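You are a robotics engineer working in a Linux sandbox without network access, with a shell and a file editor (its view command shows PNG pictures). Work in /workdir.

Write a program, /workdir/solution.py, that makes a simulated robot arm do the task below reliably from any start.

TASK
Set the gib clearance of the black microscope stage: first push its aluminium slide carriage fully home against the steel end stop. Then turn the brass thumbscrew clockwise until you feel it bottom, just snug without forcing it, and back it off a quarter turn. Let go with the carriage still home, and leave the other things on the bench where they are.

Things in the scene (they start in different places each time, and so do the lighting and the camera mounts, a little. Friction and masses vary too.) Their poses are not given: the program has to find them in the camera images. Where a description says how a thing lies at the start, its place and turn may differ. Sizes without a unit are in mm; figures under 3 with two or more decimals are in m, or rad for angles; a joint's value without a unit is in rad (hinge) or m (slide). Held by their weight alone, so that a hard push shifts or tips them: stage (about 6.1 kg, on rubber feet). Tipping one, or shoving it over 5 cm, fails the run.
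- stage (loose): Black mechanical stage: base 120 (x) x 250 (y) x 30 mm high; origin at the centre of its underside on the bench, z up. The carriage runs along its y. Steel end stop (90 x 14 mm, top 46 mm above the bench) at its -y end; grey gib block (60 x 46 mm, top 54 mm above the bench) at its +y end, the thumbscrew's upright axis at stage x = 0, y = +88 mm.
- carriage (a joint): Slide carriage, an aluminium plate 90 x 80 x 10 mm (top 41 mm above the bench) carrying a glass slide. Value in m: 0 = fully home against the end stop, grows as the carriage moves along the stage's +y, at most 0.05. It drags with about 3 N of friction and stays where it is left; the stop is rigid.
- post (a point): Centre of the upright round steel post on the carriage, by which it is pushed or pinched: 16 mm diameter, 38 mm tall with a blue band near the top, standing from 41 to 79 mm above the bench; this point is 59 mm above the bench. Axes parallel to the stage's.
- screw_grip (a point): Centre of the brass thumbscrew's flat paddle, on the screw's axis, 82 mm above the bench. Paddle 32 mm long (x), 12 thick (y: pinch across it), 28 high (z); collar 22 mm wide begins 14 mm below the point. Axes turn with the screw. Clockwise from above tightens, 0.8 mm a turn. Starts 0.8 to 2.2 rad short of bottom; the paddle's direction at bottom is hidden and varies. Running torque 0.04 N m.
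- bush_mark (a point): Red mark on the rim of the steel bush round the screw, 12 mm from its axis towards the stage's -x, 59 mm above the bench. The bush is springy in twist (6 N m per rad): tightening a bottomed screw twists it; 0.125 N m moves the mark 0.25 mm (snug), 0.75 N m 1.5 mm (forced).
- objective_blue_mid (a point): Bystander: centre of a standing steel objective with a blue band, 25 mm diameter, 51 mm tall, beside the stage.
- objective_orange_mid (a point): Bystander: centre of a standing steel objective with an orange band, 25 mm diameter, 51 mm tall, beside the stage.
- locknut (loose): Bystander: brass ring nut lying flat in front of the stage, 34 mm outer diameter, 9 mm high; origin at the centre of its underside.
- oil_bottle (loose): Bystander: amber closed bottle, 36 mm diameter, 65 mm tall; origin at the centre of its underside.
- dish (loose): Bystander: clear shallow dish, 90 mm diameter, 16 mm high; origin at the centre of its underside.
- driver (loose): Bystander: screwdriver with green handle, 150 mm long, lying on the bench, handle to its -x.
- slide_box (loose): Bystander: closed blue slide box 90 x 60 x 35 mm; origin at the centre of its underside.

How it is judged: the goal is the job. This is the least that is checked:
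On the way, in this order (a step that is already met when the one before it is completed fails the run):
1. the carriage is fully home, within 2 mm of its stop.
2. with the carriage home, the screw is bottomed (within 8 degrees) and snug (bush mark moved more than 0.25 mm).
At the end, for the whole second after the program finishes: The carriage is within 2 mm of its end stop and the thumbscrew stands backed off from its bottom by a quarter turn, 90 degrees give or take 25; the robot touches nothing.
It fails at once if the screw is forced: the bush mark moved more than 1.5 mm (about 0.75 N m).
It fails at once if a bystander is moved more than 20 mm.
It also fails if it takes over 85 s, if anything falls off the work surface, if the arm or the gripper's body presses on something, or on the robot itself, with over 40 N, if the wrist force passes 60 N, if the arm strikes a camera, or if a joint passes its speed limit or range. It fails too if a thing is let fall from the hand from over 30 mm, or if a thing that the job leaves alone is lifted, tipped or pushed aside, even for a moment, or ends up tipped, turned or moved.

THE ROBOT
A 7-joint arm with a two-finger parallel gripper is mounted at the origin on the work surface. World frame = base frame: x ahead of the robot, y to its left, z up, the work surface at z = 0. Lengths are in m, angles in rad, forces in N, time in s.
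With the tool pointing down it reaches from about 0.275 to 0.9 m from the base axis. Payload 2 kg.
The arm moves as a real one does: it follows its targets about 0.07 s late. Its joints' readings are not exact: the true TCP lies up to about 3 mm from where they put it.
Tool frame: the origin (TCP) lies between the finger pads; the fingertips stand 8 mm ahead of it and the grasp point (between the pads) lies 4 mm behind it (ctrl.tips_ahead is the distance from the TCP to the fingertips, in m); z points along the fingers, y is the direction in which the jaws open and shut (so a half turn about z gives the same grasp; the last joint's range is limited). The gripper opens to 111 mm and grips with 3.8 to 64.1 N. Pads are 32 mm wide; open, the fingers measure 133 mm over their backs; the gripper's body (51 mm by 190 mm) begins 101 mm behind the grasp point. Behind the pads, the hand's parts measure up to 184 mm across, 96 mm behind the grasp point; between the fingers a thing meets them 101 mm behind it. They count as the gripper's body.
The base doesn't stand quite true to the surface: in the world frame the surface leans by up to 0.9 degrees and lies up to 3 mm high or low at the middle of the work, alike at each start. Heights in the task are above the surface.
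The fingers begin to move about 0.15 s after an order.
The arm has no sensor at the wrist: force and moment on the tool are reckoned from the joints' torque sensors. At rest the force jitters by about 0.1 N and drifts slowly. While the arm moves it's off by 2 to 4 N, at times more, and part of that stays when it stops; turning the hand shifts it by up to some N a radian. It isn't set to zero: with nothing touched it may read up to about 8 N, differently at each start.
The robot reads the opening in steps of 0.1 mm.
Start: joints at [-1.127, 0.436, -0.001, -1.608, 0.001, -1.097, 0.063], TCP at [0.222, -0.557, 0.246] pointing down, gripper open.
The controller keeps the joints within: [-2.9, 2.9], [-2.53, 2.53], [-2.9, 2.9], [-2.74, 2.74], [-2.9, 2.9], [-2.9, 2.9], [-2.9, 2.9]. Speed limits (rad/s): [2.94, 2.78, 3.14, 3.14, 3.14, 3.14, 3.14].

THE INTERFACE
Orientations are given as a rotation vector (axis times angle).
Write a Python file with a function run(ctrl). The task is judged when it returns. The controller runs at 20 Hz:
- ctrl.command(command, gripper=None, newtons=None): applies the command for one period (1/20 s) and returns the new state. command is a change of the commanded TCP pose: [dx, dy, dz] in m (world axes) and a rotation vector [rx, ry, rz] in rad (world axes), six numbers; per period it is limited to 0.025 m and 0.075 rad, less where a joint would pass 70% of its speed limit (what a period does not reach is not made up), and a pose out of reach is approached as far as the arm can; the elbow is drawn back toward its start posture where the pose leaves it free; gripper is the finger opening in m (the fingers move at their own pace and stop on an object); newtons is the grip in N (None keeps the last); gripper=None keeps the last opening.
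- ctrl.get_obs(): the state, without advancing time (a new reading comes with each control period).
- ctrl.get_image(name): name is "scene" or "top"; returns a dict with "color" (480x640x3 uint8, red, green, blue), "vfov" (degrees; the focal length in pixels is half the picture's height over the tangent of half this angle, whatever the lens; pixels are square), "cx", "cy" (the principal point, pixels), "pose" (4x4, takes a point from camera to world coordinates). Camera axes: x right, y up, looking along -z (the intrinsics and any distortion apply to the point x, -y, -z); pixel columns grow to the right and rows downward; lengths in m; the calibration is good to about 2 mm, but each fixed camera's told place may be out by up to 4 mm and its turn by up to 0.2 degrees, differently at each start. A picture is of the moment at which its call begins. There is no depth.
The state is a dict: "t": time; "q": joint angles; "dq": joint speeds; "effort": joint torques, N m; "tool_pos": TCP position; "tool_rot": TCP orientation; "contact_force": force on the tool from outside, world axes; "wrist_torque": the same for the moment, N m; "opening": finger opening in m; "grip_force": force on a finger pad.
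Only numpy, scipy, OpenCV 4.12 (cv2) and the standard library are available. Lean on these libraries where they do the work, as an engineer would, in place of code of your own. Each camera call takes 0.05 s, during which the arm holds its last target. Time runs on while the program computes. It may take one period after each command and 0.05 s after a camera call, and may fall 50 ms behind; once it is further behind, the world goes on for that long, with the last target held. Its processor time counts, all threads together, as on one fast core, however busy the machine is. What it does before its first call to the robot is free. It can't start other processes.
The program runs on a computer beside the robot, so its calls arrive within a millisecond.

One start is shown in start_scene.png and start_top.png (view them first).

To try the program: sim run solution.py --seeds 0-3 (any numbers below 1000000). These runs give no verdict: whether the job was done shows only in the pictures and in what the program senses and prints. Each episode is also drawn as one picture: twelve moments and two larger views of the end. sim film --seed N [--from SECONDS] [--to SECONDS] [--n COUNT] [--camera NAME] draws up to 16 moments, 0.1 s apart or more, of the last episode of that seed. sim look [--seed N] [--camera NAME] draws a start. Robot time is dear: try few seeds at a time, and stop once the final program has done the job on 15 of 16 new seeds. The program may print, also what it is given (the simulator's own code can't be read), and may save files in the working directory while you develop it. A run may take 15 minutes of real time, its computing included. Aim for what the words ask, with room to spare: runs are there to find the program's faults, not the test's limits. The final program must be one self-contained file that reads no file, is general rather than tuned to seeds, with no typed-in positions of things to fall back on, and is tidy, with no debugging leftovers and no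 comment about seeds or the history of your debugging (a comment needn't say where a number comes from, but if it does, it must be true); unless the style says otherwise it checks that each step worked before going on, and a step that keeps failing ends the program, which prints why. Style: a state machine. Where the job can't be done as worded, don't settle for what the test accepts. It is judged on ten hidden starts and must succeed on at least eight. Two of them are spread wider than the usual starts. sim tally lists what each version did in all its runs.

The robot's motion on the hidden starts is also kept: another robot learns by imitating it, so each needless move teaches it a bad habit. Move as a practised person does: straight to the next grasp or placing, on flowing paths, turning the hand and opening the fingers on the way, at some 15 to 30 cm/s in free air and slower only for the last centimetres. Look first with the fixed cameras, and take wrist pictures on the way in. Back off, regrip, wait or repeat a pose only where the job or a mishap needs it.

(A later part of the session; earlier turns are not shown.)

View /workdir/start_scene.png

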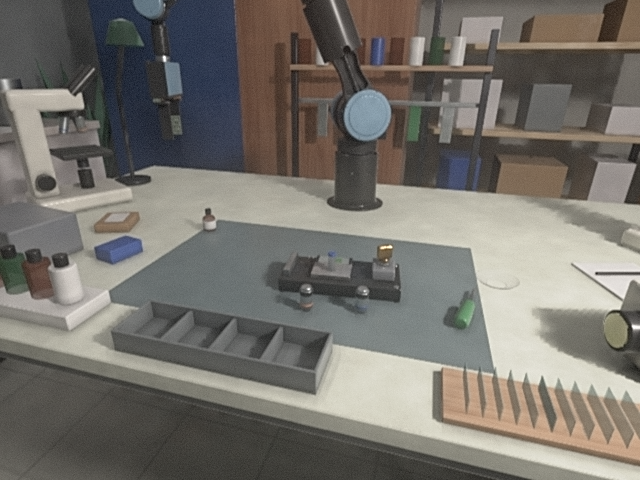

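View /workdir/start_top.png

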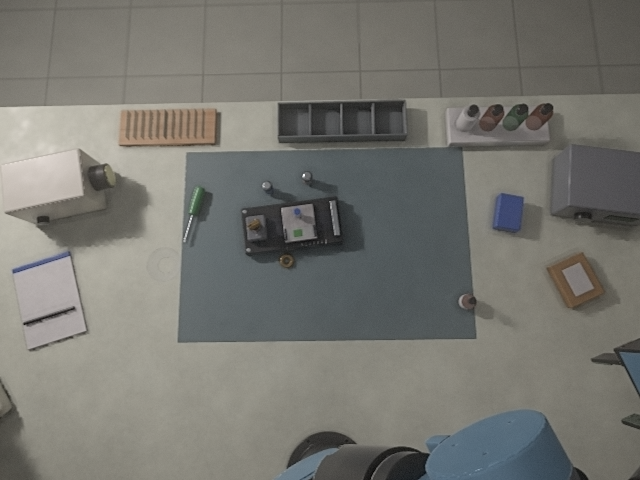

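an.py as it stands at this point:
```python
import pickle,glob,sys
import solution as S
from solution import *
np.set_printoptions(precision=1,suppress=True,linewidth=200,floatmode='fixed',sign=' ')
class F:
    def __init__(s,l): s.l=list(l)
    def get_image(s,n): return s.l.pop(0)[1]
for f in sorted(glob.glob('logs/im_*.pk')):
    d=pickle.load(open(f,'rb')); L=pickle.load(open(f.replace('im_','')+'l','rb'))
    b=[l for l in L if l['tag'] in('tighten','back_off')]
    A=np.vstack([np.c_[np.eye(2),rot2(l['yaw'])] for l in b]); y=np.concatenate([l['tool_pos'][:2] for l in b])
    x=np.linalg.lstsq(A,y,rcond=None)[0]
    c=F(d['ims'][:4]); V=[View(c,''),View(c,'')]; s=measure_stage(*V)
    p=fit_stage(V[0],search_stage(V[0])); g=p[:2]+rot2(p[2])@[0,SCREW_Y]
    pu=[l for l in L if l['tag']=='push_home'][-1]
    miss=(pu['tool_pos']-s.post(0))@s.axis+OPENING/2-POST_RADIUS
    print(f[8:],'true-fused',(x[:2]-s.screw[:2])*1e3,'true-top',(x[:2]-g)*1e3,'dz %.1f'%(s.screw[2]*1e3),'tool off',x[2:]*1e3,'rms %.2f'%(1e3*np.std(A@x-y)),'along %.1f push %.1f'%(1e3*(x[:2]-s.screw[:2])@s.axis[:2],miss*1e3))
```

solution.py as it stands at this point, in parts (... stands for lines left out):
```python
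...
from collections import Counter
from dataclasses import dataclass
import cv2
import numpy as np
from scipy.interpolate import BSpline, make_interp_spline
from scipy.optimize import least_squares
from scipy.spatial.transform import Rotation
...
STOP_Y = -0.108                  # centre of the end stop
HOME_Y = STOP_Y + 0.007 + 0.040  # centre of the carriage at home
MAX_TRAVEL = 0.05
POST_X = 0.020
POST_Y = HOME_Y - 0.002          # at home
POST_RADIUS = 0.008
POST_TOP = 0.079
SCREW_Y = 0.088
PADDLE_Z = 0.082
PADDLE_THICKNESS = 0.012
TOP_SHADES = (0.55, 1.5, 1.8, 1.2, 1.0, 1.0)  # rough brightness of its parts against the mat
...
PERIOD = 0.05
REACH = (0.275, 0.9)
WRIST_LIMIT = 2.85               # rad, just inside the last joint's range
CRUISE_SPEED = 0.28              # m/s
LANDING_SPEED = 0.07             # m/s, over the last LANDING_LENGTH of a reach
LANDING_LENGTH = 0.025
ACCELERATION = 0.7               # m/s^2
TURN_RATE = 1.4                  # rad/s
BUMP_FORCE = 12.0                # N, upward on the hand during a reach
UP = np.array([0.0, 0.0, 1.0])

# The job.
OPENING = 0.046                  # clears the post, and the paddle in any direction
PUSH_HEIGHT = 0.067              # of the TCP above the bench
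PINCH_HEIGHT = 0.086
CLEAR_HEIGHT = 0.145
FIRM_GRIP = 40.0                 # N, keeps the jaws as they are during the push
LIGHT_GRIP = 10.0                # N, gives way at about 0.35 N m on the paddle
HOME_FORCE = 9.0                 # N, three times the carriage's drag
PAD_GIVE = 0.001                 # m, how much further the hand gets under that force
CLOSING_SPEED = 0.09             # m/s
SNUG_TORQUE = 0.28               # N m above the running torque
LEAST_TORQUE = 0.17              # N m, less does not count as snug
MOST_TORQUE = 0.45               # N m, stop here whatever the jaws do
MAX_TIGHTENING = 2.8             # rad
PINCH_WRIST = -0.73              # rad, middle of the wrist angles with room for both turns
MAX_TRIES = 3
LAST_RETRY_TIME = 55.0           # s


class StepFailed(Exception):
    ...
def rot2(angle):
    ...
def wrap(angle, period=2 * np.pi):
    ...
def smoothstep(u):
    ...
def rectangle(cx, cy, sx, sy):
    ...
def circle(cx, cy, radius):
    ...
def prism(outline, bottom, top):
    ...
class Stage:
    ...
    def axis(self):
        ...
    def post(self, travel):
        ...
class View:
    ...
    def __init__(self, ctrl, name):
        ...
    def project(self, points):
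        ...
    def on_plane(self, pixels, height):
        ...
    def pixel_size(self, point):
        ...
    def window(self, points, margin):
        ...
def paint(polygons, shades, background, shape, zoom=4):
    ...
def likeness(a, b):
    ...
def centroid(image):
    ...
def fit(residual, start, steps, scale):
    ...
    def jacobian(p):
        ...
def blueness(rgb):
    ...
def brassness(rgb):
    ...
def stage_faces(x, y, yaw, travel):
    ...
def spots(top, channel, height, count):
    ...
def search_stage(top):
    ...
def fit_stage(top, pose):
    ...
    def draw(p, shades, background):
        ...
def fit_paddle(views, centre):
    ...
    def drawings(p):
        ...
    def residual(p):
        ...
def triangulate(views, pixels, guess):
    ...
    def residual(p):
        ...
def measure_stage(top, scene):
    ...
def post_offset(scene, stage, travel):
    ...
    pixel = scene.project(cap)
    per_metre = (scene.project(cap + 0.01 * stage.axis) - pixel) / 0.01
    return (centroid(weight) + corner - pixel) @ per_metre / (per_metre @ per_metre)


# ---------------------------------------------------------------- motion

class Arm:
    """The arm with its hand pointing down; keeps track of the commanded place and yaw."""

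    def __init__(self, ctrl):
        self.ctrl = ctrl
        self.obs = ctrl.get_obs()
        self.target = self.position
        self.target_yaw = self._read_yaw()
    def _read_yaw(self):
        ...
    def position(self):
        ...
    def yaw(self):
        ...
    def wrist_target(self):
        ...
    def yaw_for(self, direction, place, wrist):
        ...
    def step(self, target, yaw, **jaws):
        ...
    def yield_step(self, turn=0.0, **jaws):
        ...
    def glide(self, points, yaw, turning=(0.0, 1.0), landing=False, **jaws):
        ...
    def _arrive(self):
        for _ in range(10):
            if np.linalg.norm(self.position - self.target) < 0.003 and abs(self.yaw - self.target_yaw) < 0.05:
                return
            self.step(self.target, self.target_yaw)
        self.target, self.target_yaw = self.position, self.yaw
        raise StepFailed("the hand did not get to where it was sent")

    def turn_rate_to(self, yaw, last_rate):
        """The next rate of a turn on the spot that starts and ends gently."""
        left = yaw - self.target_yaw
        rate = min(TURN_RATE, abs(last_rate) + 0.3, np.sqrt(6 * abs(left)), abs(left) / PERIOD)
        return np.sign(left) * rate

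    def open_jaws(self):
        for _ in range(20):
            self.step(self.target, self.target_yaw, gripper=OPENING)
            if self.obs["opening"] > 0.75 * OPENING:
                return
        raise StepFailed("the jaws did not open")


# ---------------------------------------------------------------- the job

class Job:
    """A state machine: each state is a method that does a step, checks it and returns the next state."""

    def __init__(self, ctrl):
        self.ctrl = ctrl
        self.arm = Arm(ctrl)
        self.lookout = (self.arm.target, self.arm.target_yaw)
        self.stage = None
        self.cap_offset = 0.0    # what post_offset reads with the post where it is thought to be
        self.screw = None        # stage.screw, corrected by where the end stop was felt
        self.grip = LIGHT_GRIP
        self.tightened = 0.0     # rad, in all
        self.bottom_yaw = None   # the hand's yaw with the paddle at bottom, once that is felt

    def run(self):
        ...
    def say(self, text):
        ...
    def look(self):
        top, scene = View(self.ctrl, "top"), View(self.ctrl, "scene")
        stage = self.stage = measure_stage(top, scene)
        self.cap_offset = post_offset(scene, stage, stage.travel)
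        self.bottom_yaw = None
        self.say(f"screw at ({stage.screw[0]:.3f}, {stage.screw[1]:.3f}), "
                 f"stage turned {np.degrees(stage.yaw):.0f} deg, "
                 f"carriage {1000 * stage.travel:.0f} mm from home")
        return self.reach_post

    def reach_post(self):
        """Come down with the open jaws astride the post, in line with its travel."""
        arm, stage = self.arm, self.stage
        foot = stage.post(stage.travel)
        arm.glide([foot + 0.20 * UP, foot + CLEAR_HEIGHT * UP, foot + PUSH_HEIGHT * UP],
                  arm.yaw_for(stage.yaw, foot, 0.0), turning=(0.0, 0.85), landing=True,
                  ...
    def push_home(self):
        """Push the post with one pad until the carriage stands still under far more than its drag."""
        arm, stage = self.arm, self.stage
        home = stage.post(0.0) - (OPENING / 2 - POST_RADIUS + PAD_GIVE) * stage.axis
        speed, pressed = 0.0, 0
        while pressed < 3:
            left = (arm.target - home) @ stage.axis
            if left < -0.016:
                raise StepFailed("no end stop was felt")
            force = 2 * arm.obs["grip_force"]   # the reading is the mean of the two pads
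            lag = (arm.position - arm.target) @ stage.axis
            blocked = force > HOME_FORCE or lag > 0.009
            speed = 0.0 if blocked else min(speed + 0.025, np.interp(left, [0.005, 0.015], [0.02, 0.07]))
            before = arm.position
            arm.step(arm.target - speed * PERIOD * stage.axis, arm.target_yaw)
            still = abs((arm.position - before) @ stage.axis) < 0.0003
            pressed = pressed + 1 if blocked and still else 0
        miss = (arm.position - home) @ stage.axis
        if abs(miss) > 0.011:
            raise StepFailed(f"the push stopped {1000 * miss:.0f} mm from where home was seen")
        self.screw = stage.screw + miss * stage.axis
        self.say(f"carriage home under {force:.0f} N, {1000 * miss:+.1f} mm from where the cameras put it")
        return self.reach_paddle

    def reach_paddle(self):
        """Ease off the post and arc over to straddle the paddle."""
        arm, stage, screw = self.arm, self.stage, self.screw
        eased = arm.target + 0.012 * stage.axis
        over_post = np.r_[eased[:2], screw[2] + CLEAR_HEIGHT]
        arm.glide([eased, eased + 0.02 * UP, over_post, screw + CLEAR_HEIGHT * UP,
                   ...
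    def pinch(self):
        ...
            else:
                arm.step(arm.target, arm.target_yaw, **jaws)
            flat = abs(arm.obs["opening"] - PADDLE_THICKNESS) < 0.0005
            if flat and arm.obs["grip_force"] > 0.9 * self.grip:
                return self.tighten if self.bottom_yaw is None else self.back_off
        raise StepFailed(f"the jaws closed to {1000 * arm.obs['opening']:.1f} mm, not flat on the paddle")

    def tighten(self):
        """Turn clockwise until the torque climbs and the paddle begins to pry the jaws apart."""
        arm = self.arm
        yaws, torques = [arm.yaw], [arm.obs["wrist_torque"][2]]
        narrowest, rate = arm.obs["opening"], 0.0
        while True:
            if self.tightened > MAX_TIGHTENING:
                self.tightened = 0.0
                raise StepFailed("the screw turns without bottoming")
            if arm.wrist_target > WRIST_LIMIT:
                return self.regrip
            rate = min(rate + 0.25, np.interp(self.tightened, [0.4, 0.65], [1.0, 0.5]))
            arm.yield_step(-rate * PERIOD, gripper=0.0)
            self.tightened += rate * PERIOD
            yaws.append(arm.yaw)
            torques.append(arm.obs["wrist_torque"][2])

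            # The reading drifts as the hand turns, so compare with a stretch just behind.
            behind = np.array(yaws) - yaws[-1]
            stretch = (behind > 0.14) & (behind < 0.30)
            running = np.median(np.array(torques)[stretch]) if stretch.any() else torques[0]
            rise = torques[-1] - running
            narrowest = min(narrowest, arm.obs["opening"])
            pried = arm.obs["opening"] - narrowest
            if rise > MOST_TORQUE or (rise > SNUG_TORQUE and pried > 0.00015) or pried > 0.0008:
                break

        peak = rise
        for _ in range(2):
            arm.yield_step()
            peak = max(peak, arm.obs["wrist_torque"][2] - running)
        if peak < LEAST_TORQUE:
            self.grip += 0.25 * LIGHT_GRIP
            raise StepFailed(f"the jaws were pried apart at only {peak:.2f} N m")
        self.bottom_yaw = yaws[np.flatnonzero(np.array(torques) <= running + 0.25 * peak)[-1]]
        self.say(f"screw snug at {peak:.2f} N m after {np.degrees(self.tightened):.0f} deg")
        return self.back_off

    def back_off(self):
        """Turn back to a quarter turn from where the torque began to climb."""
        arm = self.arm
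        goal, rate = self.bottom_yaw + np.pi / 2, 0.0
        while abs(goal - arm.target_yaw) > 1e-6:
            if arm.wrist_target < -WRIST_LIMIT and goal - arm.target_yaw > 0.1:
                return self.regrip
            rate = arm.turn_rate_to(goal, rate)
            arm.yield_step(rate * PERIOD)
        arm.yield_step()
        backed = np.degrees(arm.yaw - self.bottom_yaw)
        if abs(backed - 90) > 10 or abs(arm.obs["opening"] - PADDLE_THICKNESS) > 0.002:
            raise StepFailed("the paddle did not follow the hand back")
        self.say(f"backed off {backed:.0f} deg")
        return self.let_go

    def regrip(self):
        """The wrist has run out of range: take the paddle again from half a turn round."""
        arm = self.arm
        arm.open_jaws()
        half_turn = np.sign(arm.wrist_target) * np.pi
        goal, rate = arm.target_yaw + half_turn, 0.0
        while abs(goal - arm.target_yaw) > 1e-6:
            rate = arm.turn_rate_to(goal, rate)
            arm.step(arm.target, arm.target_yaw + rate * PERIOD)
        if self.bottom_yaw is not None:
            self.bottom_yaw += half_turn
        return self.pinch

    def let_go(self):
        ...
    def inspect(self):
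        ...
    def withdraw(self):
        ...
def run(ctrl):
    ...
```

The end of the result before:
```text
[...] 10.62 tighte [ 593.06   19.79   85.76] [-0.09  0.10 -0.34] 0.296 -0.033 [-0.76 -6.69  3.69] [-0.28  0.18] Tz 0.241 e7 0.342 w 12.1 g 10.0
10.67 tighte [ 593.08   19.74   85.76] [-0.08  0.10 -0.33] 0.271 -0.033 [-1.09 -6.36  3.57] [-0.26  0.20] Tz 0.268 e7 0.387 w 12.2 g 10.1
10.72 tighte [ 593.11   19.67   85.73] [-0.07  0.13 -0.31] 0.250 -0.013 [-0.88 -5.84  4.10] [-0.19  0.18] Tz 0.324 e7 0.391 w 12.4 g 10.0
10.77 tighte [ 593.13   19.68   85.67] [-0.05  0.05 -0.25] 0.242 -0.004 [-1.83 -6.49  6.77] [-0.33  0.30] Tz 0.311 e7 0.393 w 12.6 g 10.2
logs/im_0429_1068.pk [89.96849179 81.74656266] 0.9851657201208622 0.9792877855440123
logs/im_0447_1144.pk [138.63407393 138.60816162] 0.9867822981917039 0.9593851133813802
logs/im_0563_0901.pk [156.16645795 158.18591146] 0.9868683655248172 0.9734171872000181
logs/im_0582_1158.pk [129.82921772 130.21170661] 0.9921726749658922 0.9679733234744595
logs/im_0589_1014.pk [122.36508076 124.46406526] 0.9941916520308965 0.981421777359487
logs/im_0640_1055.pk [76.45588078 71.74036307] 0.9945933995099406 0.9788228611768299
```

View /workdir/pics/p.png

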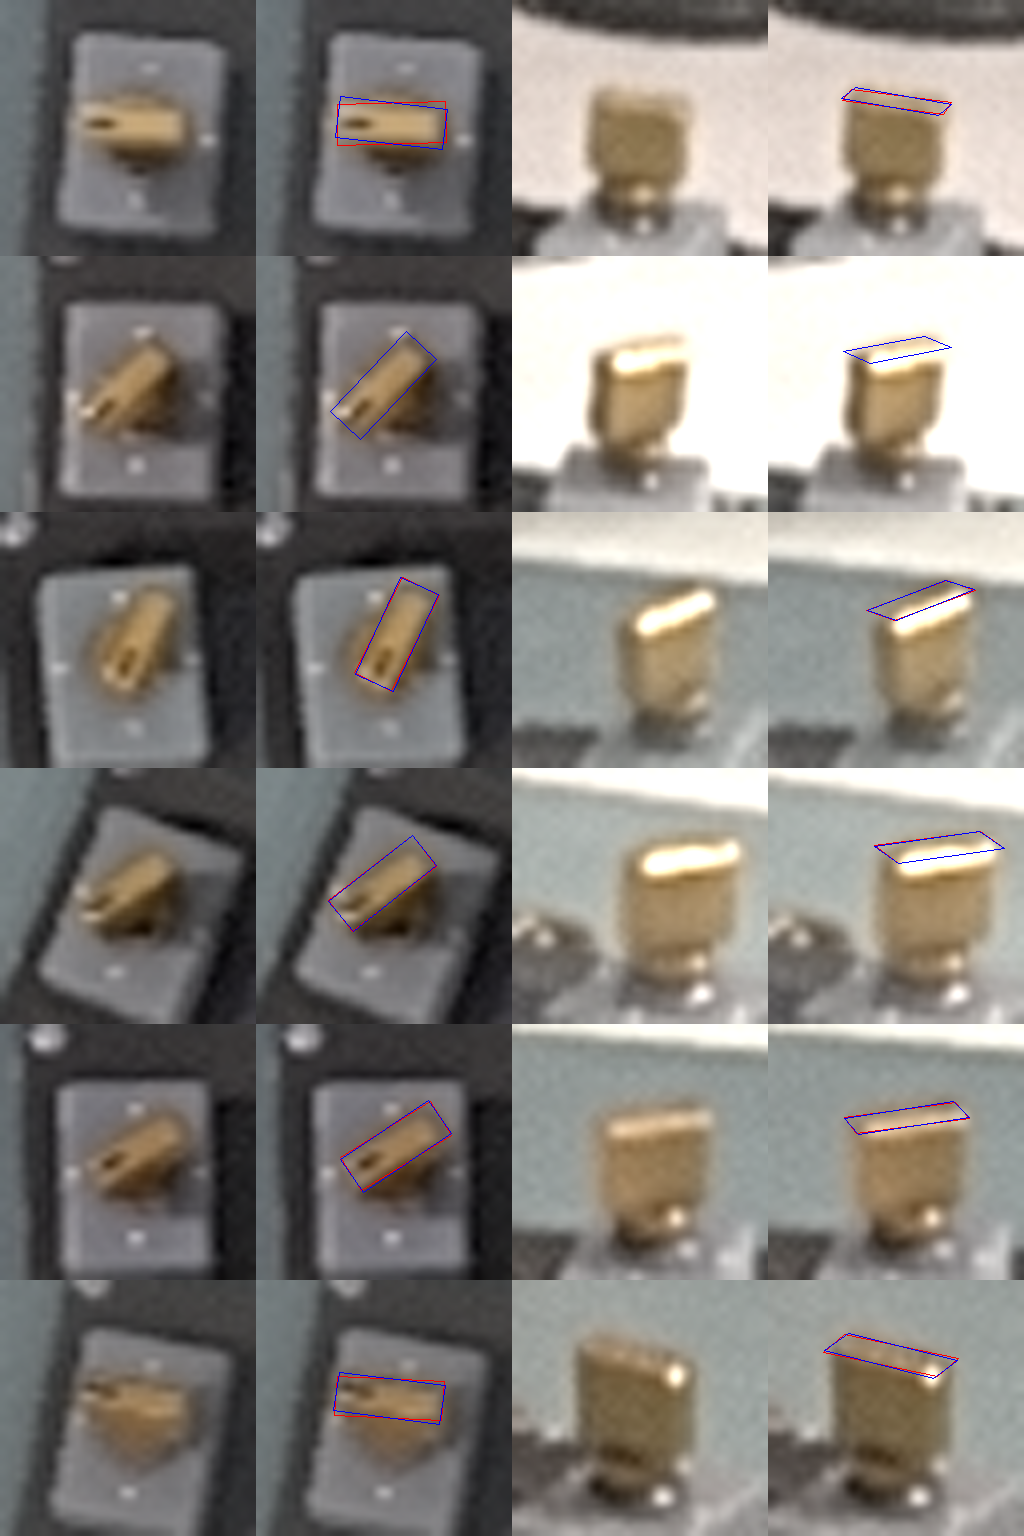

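```bash
cd /workdir; cat > plot.py <<'E'
import pickle,glob,cv2,numpy as np,sys
T=[]
for f in sorted(sum([glob.glob(a) for a in sys.argv[1:]],[])):
    L=pickle.load(open(f,'rb'))
    if 'exp' in f: continue
    im=np.full((330,600,3),255,np.uint8)
    m=np.median([l['wrist_torque'][2] for l in L if l['tag']=='tighten'])
    X=lambda q:int(300+q*100); Y=lambda t:int(180-(t-m)*160)
    for k in np.arange(-1,1.1,.25): cv2.line(im,(0,Y(m+k)),(600,Y(m+k)),(225,)*3)
    for k in range(-3,4): cv2.line(im,(X(k),0),(X(k),330),(225,)*3)
    for tag,c in (('reach_paddle',(170,170,170)),('tighten',(0,0,255)),('back_off',(255,0,0))):
        P=[(X(l['q'][6]),Y(l['wrist_torque'][2])) for l in L if l['tag']==tag]
        cv2.polylines(im,[np.array(P)],False,c,1,cv2.LINE_AA)
    P=[(X(l['q'][6]),int(320-(l['opening']-.012)*6e4)) for l in L if l['tag']=='tighten']
    cv2.polylines(im,[np.array(P)],False,(0,140,0),1,cv2.LINE_AA)
    cv2.putText(im,f,(5,15),0,.5,(0,0,0)); cv2.rectangle(im,(0,0),(599,329),0); T.append(im)
while len(T)%3:T.append(T[0]*0)
cv2.imwrite('pics/pl.png',np.vstack([np.hstack(T[i:i+3]) for i in range(0,len(T),3)]))
E
python3 plot.py 'logs/*.pkl' 'old/*.pkl'
```

View /workdir/pics/pl.png

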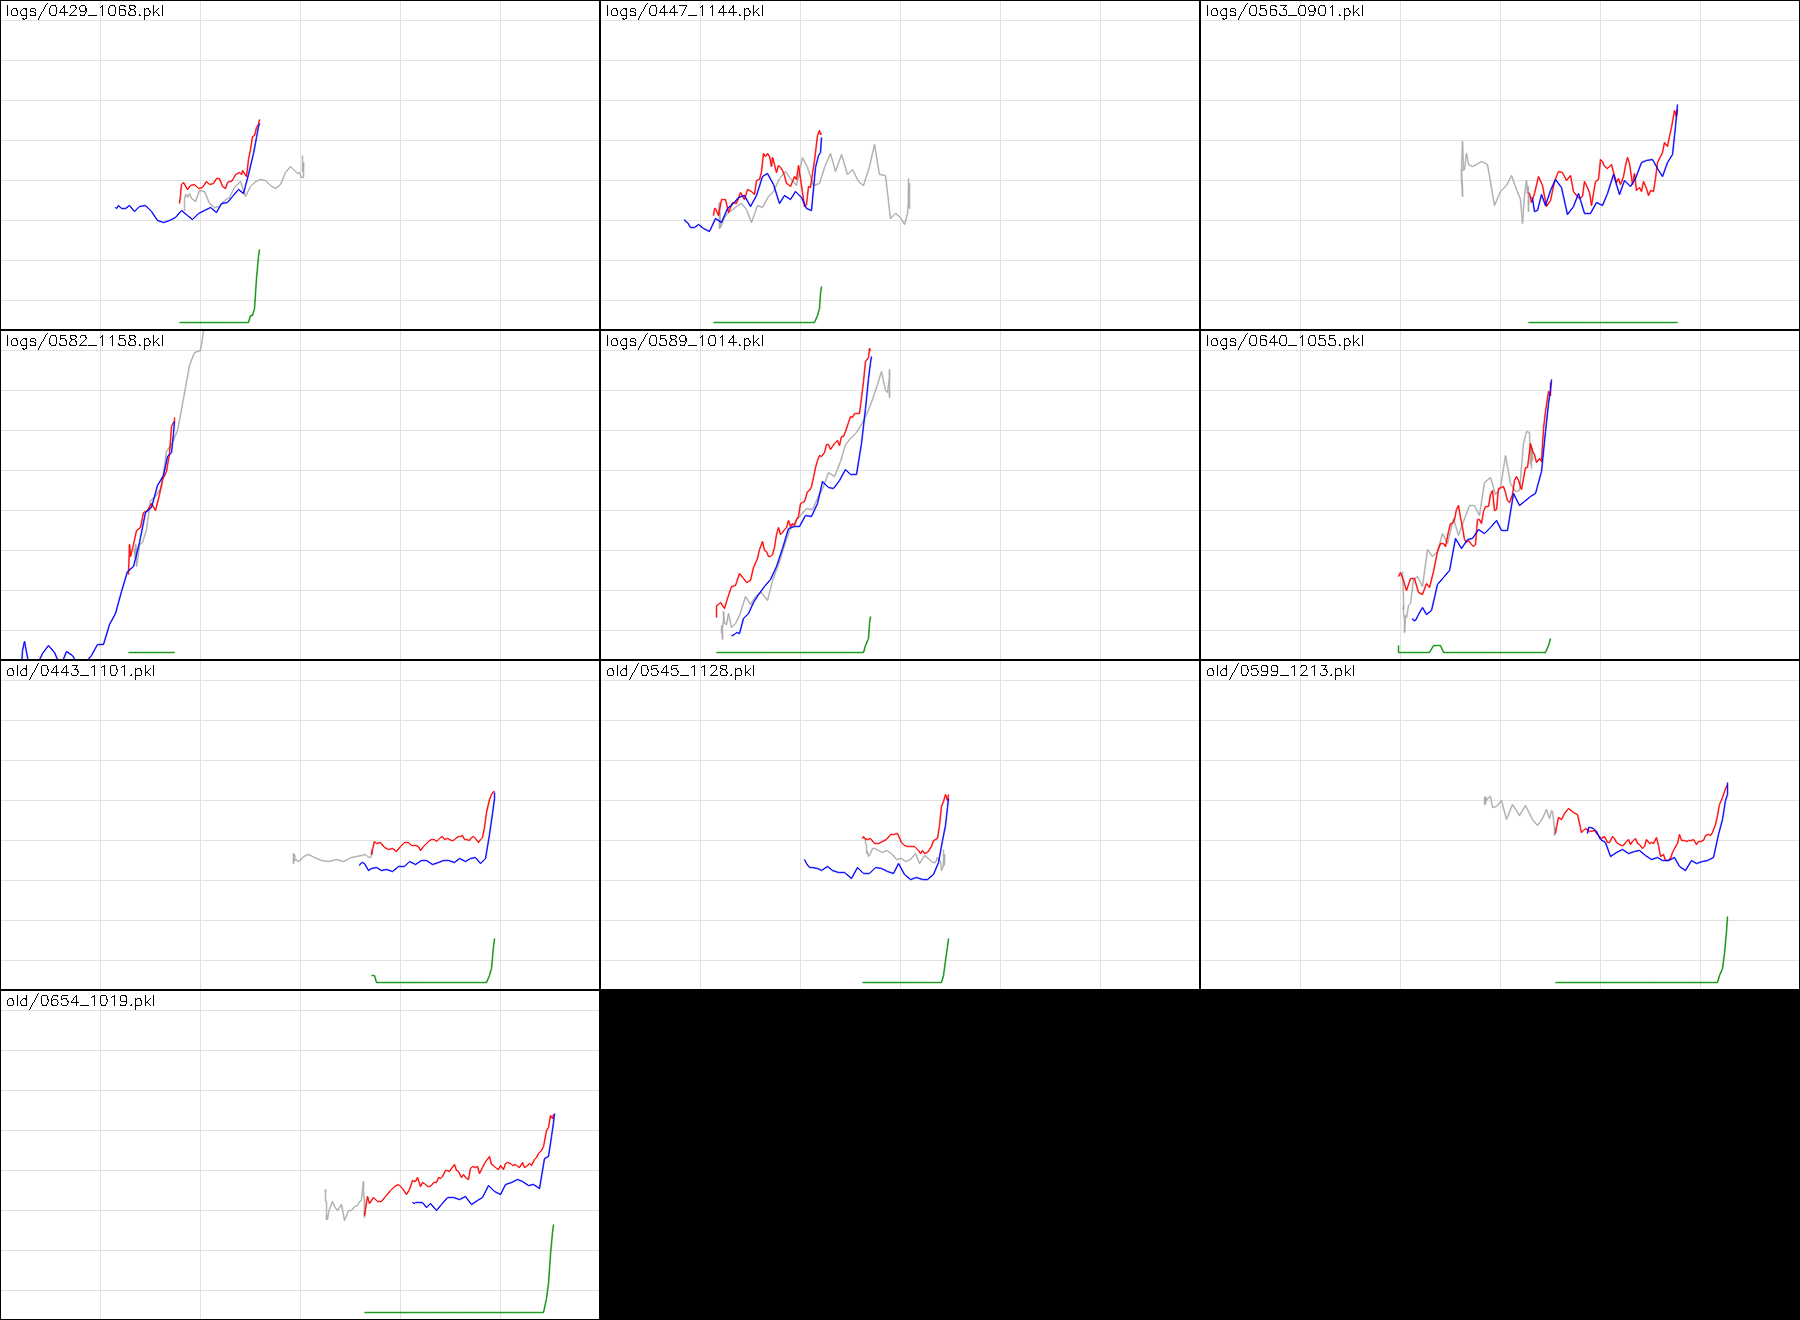

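```bash
cd /workdir; python3 - <<'E'
s=open('solution.py').read()
def rep(a,b):
    global s
    assert s.count(a)==1,a
    s=s.replace(a,b)
a=s.index("    def tighten(self)"); b=s.index("    def regrip")
s=s[:a]+'''    def tighten(self):
        """Turn clockwise until the paddle stands still and pries the jaws apart.

        The wrist's torque reading drifts too much with the turn to tell the bottom alone;
        when it agrees with the jaws, the turn may end a little sooner.
        """
        arm = self.arm
        yaws, torques = [], []
        narrowest, rate = arm.obs["opening"], 0.0
        pried = rise = 0.0
        while not (pried > PRIED_WIDE or (pried > PRIED and rise > SNUG_TORQUE)):
            if self.tightened > MAX_TIGHTENING:
                self.tightened = 0.0
                raise StepFailed("the screw turns without bottoming")
            if arm.wrist_target > WRIST_LIMIT:
                return self.regrip
            rate = min(rate + 0.25, np.interp(self.tightened, [0.4, 0.65], [1.0, 0.5]))
            arm.yield_step(-rate * PERIOD, gripper=0.0)
            self.tightened += rate * PERIOD
            yaws.append(arm.yaw)
            torques.append(arm.obs["wrist_torque"][2])
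            narrowest = min(narrowest, arm.obs["opening"])
            pried = arm.obs["opening"] - narrowest
            rise = torque_rise(yaws, torques)

        for _ in range(2):
            arm.yield_step()
        pried = arm.obs["opening"] - narrowest
        if pried < PRIED:
            return self.tighten
        self.bottom_yaw = arm.yaw + WIND_UP + pried / PRY_LEVER
        self.say(f"screw snug after {np.degrees(self.tightened):.0f} deg: "
                 f"jaws pried {1000 * pried:.1f} mm, torque up about {rise:.2f} N m")
        return self.back_off

    def back_off(self):
        """Turn back to a quarter turn from the bottom."""
        arm = self.arm
        goal = self.bottom_yaw + np.pi / 2
        furthest = arm.target_yaw + arm.wrist_target + WRIST_LIMIT
        for turn in turn_steps(min(goal, furthest) - arm.target_yaw):
            arm.yield_step(turn)
        arm.yield_step()
        if goal - furthest > np.radians(8):
            return self.regrip
        backed = np.degrees(arm.yaw - self.bottom_yaw)
        if abs(backed - 90) > 12 or abs(arm.obs["opening"] - PADDLE_THICKNESS) > 0.001:
            raise StepFailed("the paddle did not follow the hand back")
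        self.say(f"backed off {backed:.0f} deg")
        return self.let_go

'''+s[b:]
rep('''        goal, rate = arm.target_yaw + half_turn, 0.0
        while abs(goal - arm.target_yaw) > 1e-6:
            rate = arm.turn_rate_to(goal, rate)
            arm.step(arm.target, arm.target_yaw + rate * PERIOD)
''','''        for turn in turn_steps(half_turn):
            arm.step(arm.target, arm.target_yaw + turn)
''')
a=s.index("    def turn_rate_to"); b=s.index("    def open_jaws")
s=s[:a]+s[b:]
rep('''class Arm:
''','''def turn_steps(angle):
    """Split a turn on the spot into one step a period, starting and ending gently."""
    left, rate = abs(angle), 0.0
    while left > 1e-6:
        rate = min(TURN_RATE, rate + 0.3, np.sqrt(6 * left), left / PERIOD)
        left -= rate * PERIOD
        yield np.sign(angle) * rate * PERIOD


class Arm:
''')
rep('''class Job:
''','''def torque_rise(yaws, torques):
    """How far the latest torque of a clockwise turn stands above the trend of the stretch behind it."""
    behind = np.array(yaws) - yaws[-1]
    stretch = (behind > 0.12) & (behind < 0.6)
    if stretch.sum() < 6:
        return 0.0
    return torques[-1] - np.polyfit(behind[stretch], np.array(torques)[stretch], 1)[1]


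class Job:
''')
a=s.index("SNUG_TORQUE ="); b=s.index("MAX_TIGHTENING =")
s=s[:a]+'''SNUG_TORQUE = 0.2                # N m above the running torque
PRIED = 0.00015                  # m, more than a flicker of the opening's reading
PRIED_WIDE = 0.00055             # m, leaves no doubt
PRY_LEVER = 0.025                # m of opening per rad of the hand against the paddle
WIND_UP = 0.08                   # rad, the twist of bush and pads before the jaws give
'''+s[b:]
rep("        self.grip = LIGHT_GRIP\n","")
s=s.replace("self.grip","LIGHT_GRIP")
open('solution.py','w').write(s)
E
python3 - <<'E'
import pickle,glob,numpy as np
for f in glob.glob('/workdir/logs/*.pkl')+glob.glob('/workdir/old/0*.pkl'):
    L=pickle.load(open(f,'rb')); o=[]
    for t in('reach_post','reach_paddle'):
        z=[l['contact_force'][2] for l in L if l['tag']==t]
        o.append(max(z[i]-np.median(z[max(0,i-14):i+1]) for i in range(20,len(z))))
    print(f,np.round(o,1),{t:sum(l['tag']==t for l in L)/20 for t in dict.fromkeys(l['tag'] for l in L)})
E
mv logs/* old/; cat solution.py dev_tail.py > dev.py; sim run dev.py --seeds 22-23 | grep -v drawn;  sim run dev.py --seeds 26-29 | grep -v drawn; python3 plot.py 'logs/*.pkl'
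```

View /workdir/pics/pl.png

```text
/workdir/logs/0640_1055.pkl [1.1 1.7] {'reach_post': 3.2, 'push_home': 1.35, 'reach_paddle': 2.3, 'pinch': 0.6, 'tighten': 3.25, 'back_off': 1.5, 'let_go': 0.9}
/workdir/logs/0582_1158.pkl [1.5 1.4] {'reach_post': 3.35, 'push_home': 1.1, 'reach_paddle': 2.85, 'pinch': 0.6, 'tighten': 0.85, 'back_off': 1.6, 'let_go': 0.9}
/workdir/logs/0589_1014.pkl [1.6 2.4] {'reach_post': 3.05, 'push_home': 0.95, 'reach_paddle': 2.5, 'pinch': 0.6, 'tighten': 3.4, 'back_off': 1.55, 'let_go': 0.9}
/workdir/logs/0447_1144.pkl [1.7 1.3] {'reach_post': 3.15, 'push_home': 1.15, 'reach_paddle': 2.7, 'pinch': 0.6, 'tighten': 2.4, 'back_off': 1.5, 'let_go': 0.9}
/workdir/logs/0563_0901.pkl [1.3 1.8] {'reach_post': 2.7, 'push_home': 1.05, 'reach_paddle': 1.85, 'pinch': 0.6, 'tighten': 2.95, 'back_off': 1.6, 'let_go': 0.9}
/workdir/logs/0429_1068.pkl [1.4 1.4] {'reach_post': 2.9, 'push_home': 1.1, 'reach_paddle': 2.25, 'pinch': 0.6, 'tighten': 1.7, 'back_off': 1.55, 'let_go': 0.9}
/workdir/old/0599_1213.pkl [1.  1.3] {'reach_post': 3.8, 'push_home': 1.55, 'reach_paddle': 1.85, 'pinch': 0.35, 'tighten': 3.4, 'back_off': 1.55, 'let_go': 0.9}
/workdir/old/0654_1019.pkl [1.5 0.2] {'reach_post': 3.15, 'push_home': 1.55, 'reach_paddle': 1.85, 'pinch': 0.35, 'tighten': 3.8, 'back_off': 1.55, 'let_go': 0.9}
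/workdir/old/0545_1128.pkl [1.3 1.6] {'reach_post': 3.25, 'push_home': 1.3, 'reach_paddle': 2.0, 'pinch': 0.35, 'tighten': 1.75, 'back_off': 1.55, 'let_go': 0.9}
/workdir/old/0443_1101.pkl [1.  1.3] {'reach_post': 3.05, 'push_home': 1.25, 'reach_paddle': 1.8, 'pinch': 0.35, 'tighten': 2.5, 'back_off': 1.55, 'let_go': 0.9}
seed 22: ran (17.46 s, 0.06 s of it while the program computed)
  peaks (forces smoothed over 0.04 s; joint_speed as a share of its limit): {'wrist_N': 12.87, 'joint_speed': 0.41}
  printed:
      0.2 s  screw at (0.563, -0.099), stage turned 8 deg, carriage 18 mm from home
      4.0 s  carriage home under 12 N, +1.1 mm from where the cameras put it
     10.2 s  screw snug after 120 deg: jaws pried 0.5 mm, torque up about 0.22 N m
     11.7 s  backed off 90 deg
     12.7 s  done; the carriage is seen -0.5 mm from home
    axis err along/across [4.5 5.6] after: travel 0.4 stage moved [ 0.3 -0.1 -0.8] paddle from bottom 87 q7 [-0.38  2.18]
    0563_0901
seed 23: ran (19.4 s)
  peaks (forces smoothed over 0.04 s; joint_speed as a share of its limit): {'wrist_N': 15.98, 'joint_speed': 0.39}
  printed:
      0.2 s  screw at (0.583, 0.159), stage turned -20 deg, carriage 36 mm from home
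      4.7 s  carriage home under 12 N, +4.4 mm from where the cameras put it
     11.1 s  screw snug after 96 deg: jaws pried 0.7 mm, torque up about 0.31 N m
     12.6 s  backed off 89 deg
     13.6 s  done; the carriage is seen +0.2 mm from home
    axis err along/across [5.3 0.8] after: travel 0.0 stage moved [0.7 0.2 0.1] paddle from bottom 89 q7 [-1.99  0.62]
    0582_1158
2 run
seed 26: ran (18.8 s, 0.05 s of it while the program computed)
  peaks (forces smoothed over 0.04 s; joint_speed as a share of its limit): {'wrist_N': 12.22, 'joint_speed': 0.38}
  printed:
      0.2 s  screw at (0.557, 0.015), stage turned 11 deg, carriage 18 mm from home
      4.2 s  carriage home under 11 N, +0.4 mm from where the cameras put it
     10.7 s  screw snug after 107 deg: jaws pried 1.2 mm, torque up about 0.37 N m
     12.2 s  backed off 90 deg
     13.2 s  done; the carriage is seen +1.2 mm from home
    axis err along/across [3.  8.7] after: travel 1.0 stage moved [-0.1  0.1 -0.1] paddle from bottom 86 q7 [-2.04  0.12]
    0556_1015
seed 27: ran (18.92 s, 0.22 s of it while the program computed)
  peaks (forces smoothed over 0.04 s; joint_speed as a share of its limit): {'wrist_N': 12.46, 'joint_speed': 0.37}
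  printed:
      0.3 s  screw at (0.534, 0.056), stage turned -9 deg, carriage 44 mm from home
      4.7 s  carriage home under 11 N, +2.0 mm from where the cameras put it
     11.2 s  screw snug after 129 deg: jaws pried 0.6 mm, torque up about 0.34 N m
     12.7 s  backed off 89 deg
     13.7 s  done; the carriage is seen -0.3 mm from home
    axis err along/across [ 1.8 -1.2] after: travel 0.5 stage moved [-0.1 -0.7 -0.1] paddle from bottom 87 q7 [-0.32  1.6 ]
    0534_1055
seed 28: ran (17.56 s, 0.21 s of it while the program computed)
  peaks (forces smoothed over 0.04 s; joint_speed as a share of its limit): {'wrist_N': 16.85, 'joint_speed': 0.39}
  printed:
      0.3 s  screw at (0.539, 0.263), stage turned -24 deg, carriage 16 mm from home
      4.9 s  carriage home under 12 N, +0.4 mm from where the cameras put it
      9.2 s  screw snug after 63 deg: jaws pried 0.6 mm, torque up about 0.22 N m
     10.7 s  backed off 89 deg
     11.7 s  done; the carriage is seen -1.8 mm from home
    axis err along/across [-0.3  0.8] after: travel 0.0 stage moved [-0.5  0.2  0.6] paddle from bottom 84 q7 [-0.26  1.44]
    0539_1263
seed 29: ran (17.53 s, 0.13 s of it while the program computed)
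  peaks (forces smoothed over 0.04 s; joint_speed as a share of its limit): {'wrist_N': 12.62, 'joint_speed': 0.38}
  printed:
      0.3 s  screw at (0.571, 0.023), stage turned -12 deg, carriage 39 mm from home
      4.5 s  carriage home under 11 N, +2.6 mm from where the cameras put it
      9.9 s  screw snug after 97 deg: jaws pried 0.4 mm, torque up about 0.37 N m
     11.4 s  backed off 90 deg
     12.4 s  done; the carriage is seen -0.4 mm from home
    axis err along/across [3.2 0.4] after: travel 0.7 stage moved [-0.3 -0.3 -0. ] paddle from bottom 82 q7 [-0.04  1.61]
    0571_1023
4 run
```

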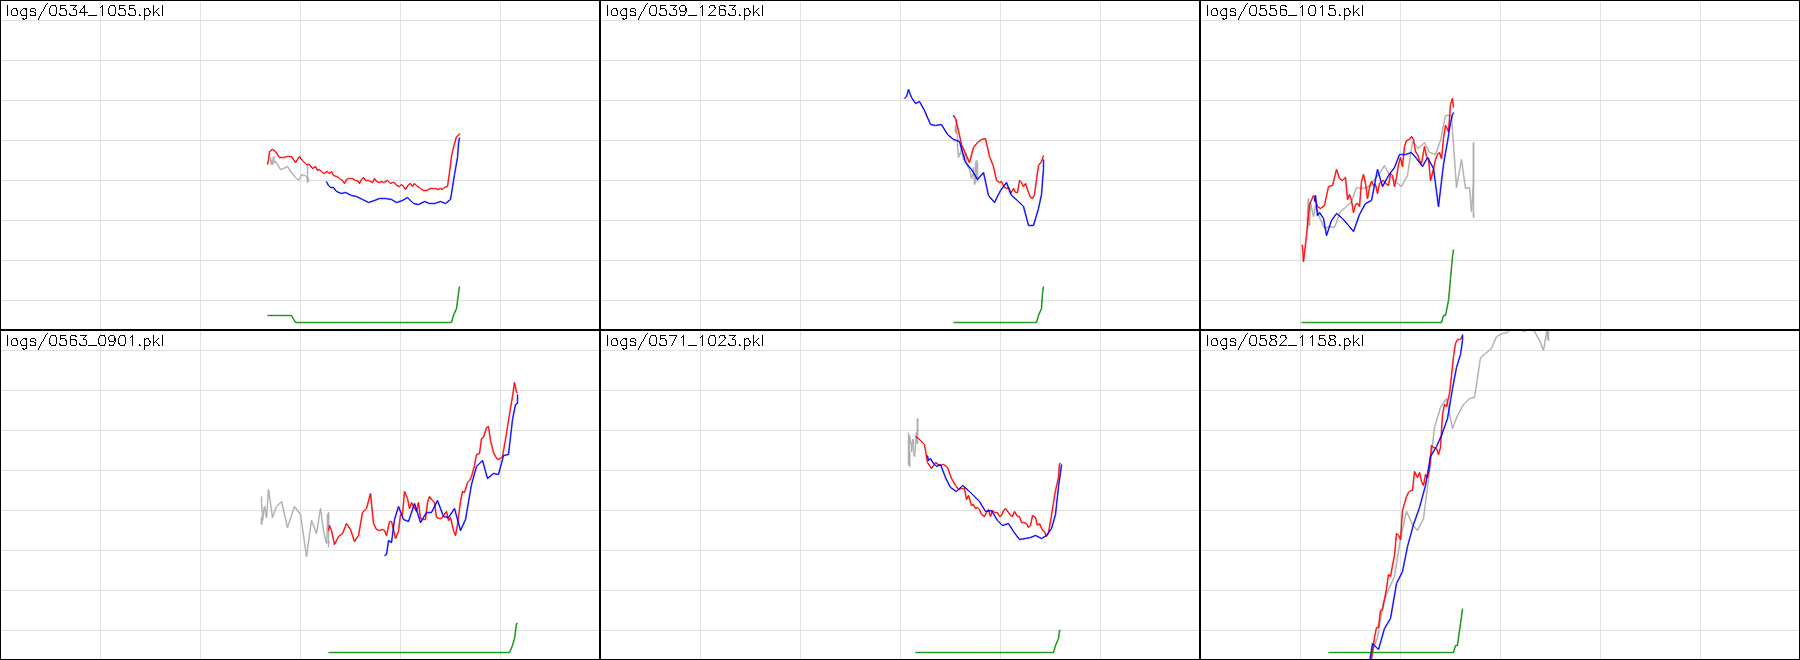

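```bash
cd /workdir; python3 an.py; python3 - <<'E'
s=open('solution.py').read()
def rep(a,b):
    global s
    assert s.count(a)==1,a
    s=s.replace(a,b)
rep("PRIED = 0.00015 ","PRIED = 0.00025 ")
rep("""            arm.yield_step(turn)
""","""            arm.yield_step(turn)
            self.tightened -= turn
""")
rep("# rad, in all","# rad, net turn of the screw so far")
open('solution.py','w').write(s)
E
mv logs/* old/
(cat solution.py dev_tail.py; echo "PINCH_WRIST=1.4") > devA.py
(cat solution.py dev_tail.py; echo "WRIST_LIMIT=2.2; PINCH_WRIST=-0.73") > devB.py
(cat solution.py dev_tail.py; cat <<'E'
_m=measure_stage; _n=[0]
def measure_stage(a,b):
    s=_m(a,b); _n[0]+=1
    if _n[0]==1: s.screw=s.screw+0.028*s.axis
    return s
E
) > devC.py
sim run devA.py --seeds 26 | grep -v drawn; sim run devB.py --seeds 24 | grep -v drawn; sim run devC.py --seeds 27
```

```text
0534_1055.pk true-fused [-1.4  2.6] true-top [-1.1  5.3] dz -1.1 tool off [ 0.7 -0.1] rms 0.10 along 2.4 push 1.0
0539_1263.pk true-fused [ 2.6 -0.9] true-top [ 3.1 -0.4] dz -0.6 tool off [-2.4 -0.2] rms 0.06 along 0.3 push -0.6
0556_1015.pk true-fused [ 7.1  1.5] true-top [ 7.9  2.9] dz -1.3 tool off [ 3.3  0.3] rms 0.26 along 0.2 push -0.6
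0563_0901.pk true-fused [ 4.8  1.7] true-top [ 3.5  4.1] dz 0.4 tool off [-4.2 -0.3] rms 0.09 along 1.0 push 0.1
0571_1023.pk true-fused [ 1.6  2.6] true-top [ 3.6  1.7] dz -1.9 tool off [-0.9 -0.2] rms 0.05 along 2.9 push 1.6
0582_1158.pk true-fused [ 2.5  3.6] true-top [ 1.6  7.1] dz 0.5 tool off [ 0.9  0.3] rms 0.21 along 4.2 push 3.4
seed 26: ran (17.7 s, 0.05 s of it while the program computed)
  peaks (forces smoothed over 0.04 s; joint_speed as a share of its limit): {'wrist_N': 13.7, 'joint_speed': 0.49}
  printed:
      0.2 s  screw at (0.557, 0.015), stage turned 11 deg, carriage 18 mm from home
      4.2 s  carriage home under 11 N, +0.4 mm from where the cameras put it
     10.1 s  screw snug after 106 deg: jaws pried 0.7 mm, torque up about 0.41 N m
     11.6 s  backed off 89 deg
     12.6 s  done; the carriage is seen +1.1 mm from home
    axis err along/across [3.  8.5] after: travel 0.8 stage moved [-0.2  0.3 -0.1] paddle from bottom 85 q7 [-0.27  2.56]
    0556_1015
1 run
seed 24: ran (21.87 s, 0.07 s of it while the program computed)
  peaks (forces smoothed over 0.04 s; joint_speed as a share of its limit): {'wrist_N': 16.8, 'joint_speed': 0.39}
  printed:
      0.2 s  screw at (0.448, 0.145), stage turned 0 deg, carriage 24 mm from home
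      4.5 s  carriage home under 10 N, -1.0 mm from where the cameras put it
     10.2 s  screw snug after 82 deg: jaws pried 1.0 mm, torque up about 0.50 N m
     15.5 s  backed off 90 deg
     16.5 s  done; the carriage is seen -1.3 mm from home
    axis err along/across [1.9 4.3] after: travel 0.0 stage moved [ 0.3 -0.  -0.3] paddle from bottom 92 q7 [-1.96  0.74]
    0447_1144
1 run
seed 27: stopped at 3.17 s: the force at the wrist passed 60 N (3.17 s, 0.1 s of it while the program computed)
  peaks (forces smoothed over 0.04 s; joint_speed as a share of its limit): {'wrist_N': 60.87, 'joint_speed': 0.16}
  printed:
      0.3 s  screw at (0.539, 0.083), stage turned -9 deg, carriage 44 mm from home
      3.1 s  reach_post failed: the hand bumped into something on its way down
seed 27 drawn, picture: /workdir/pics/film_32_27.png
1 run
```

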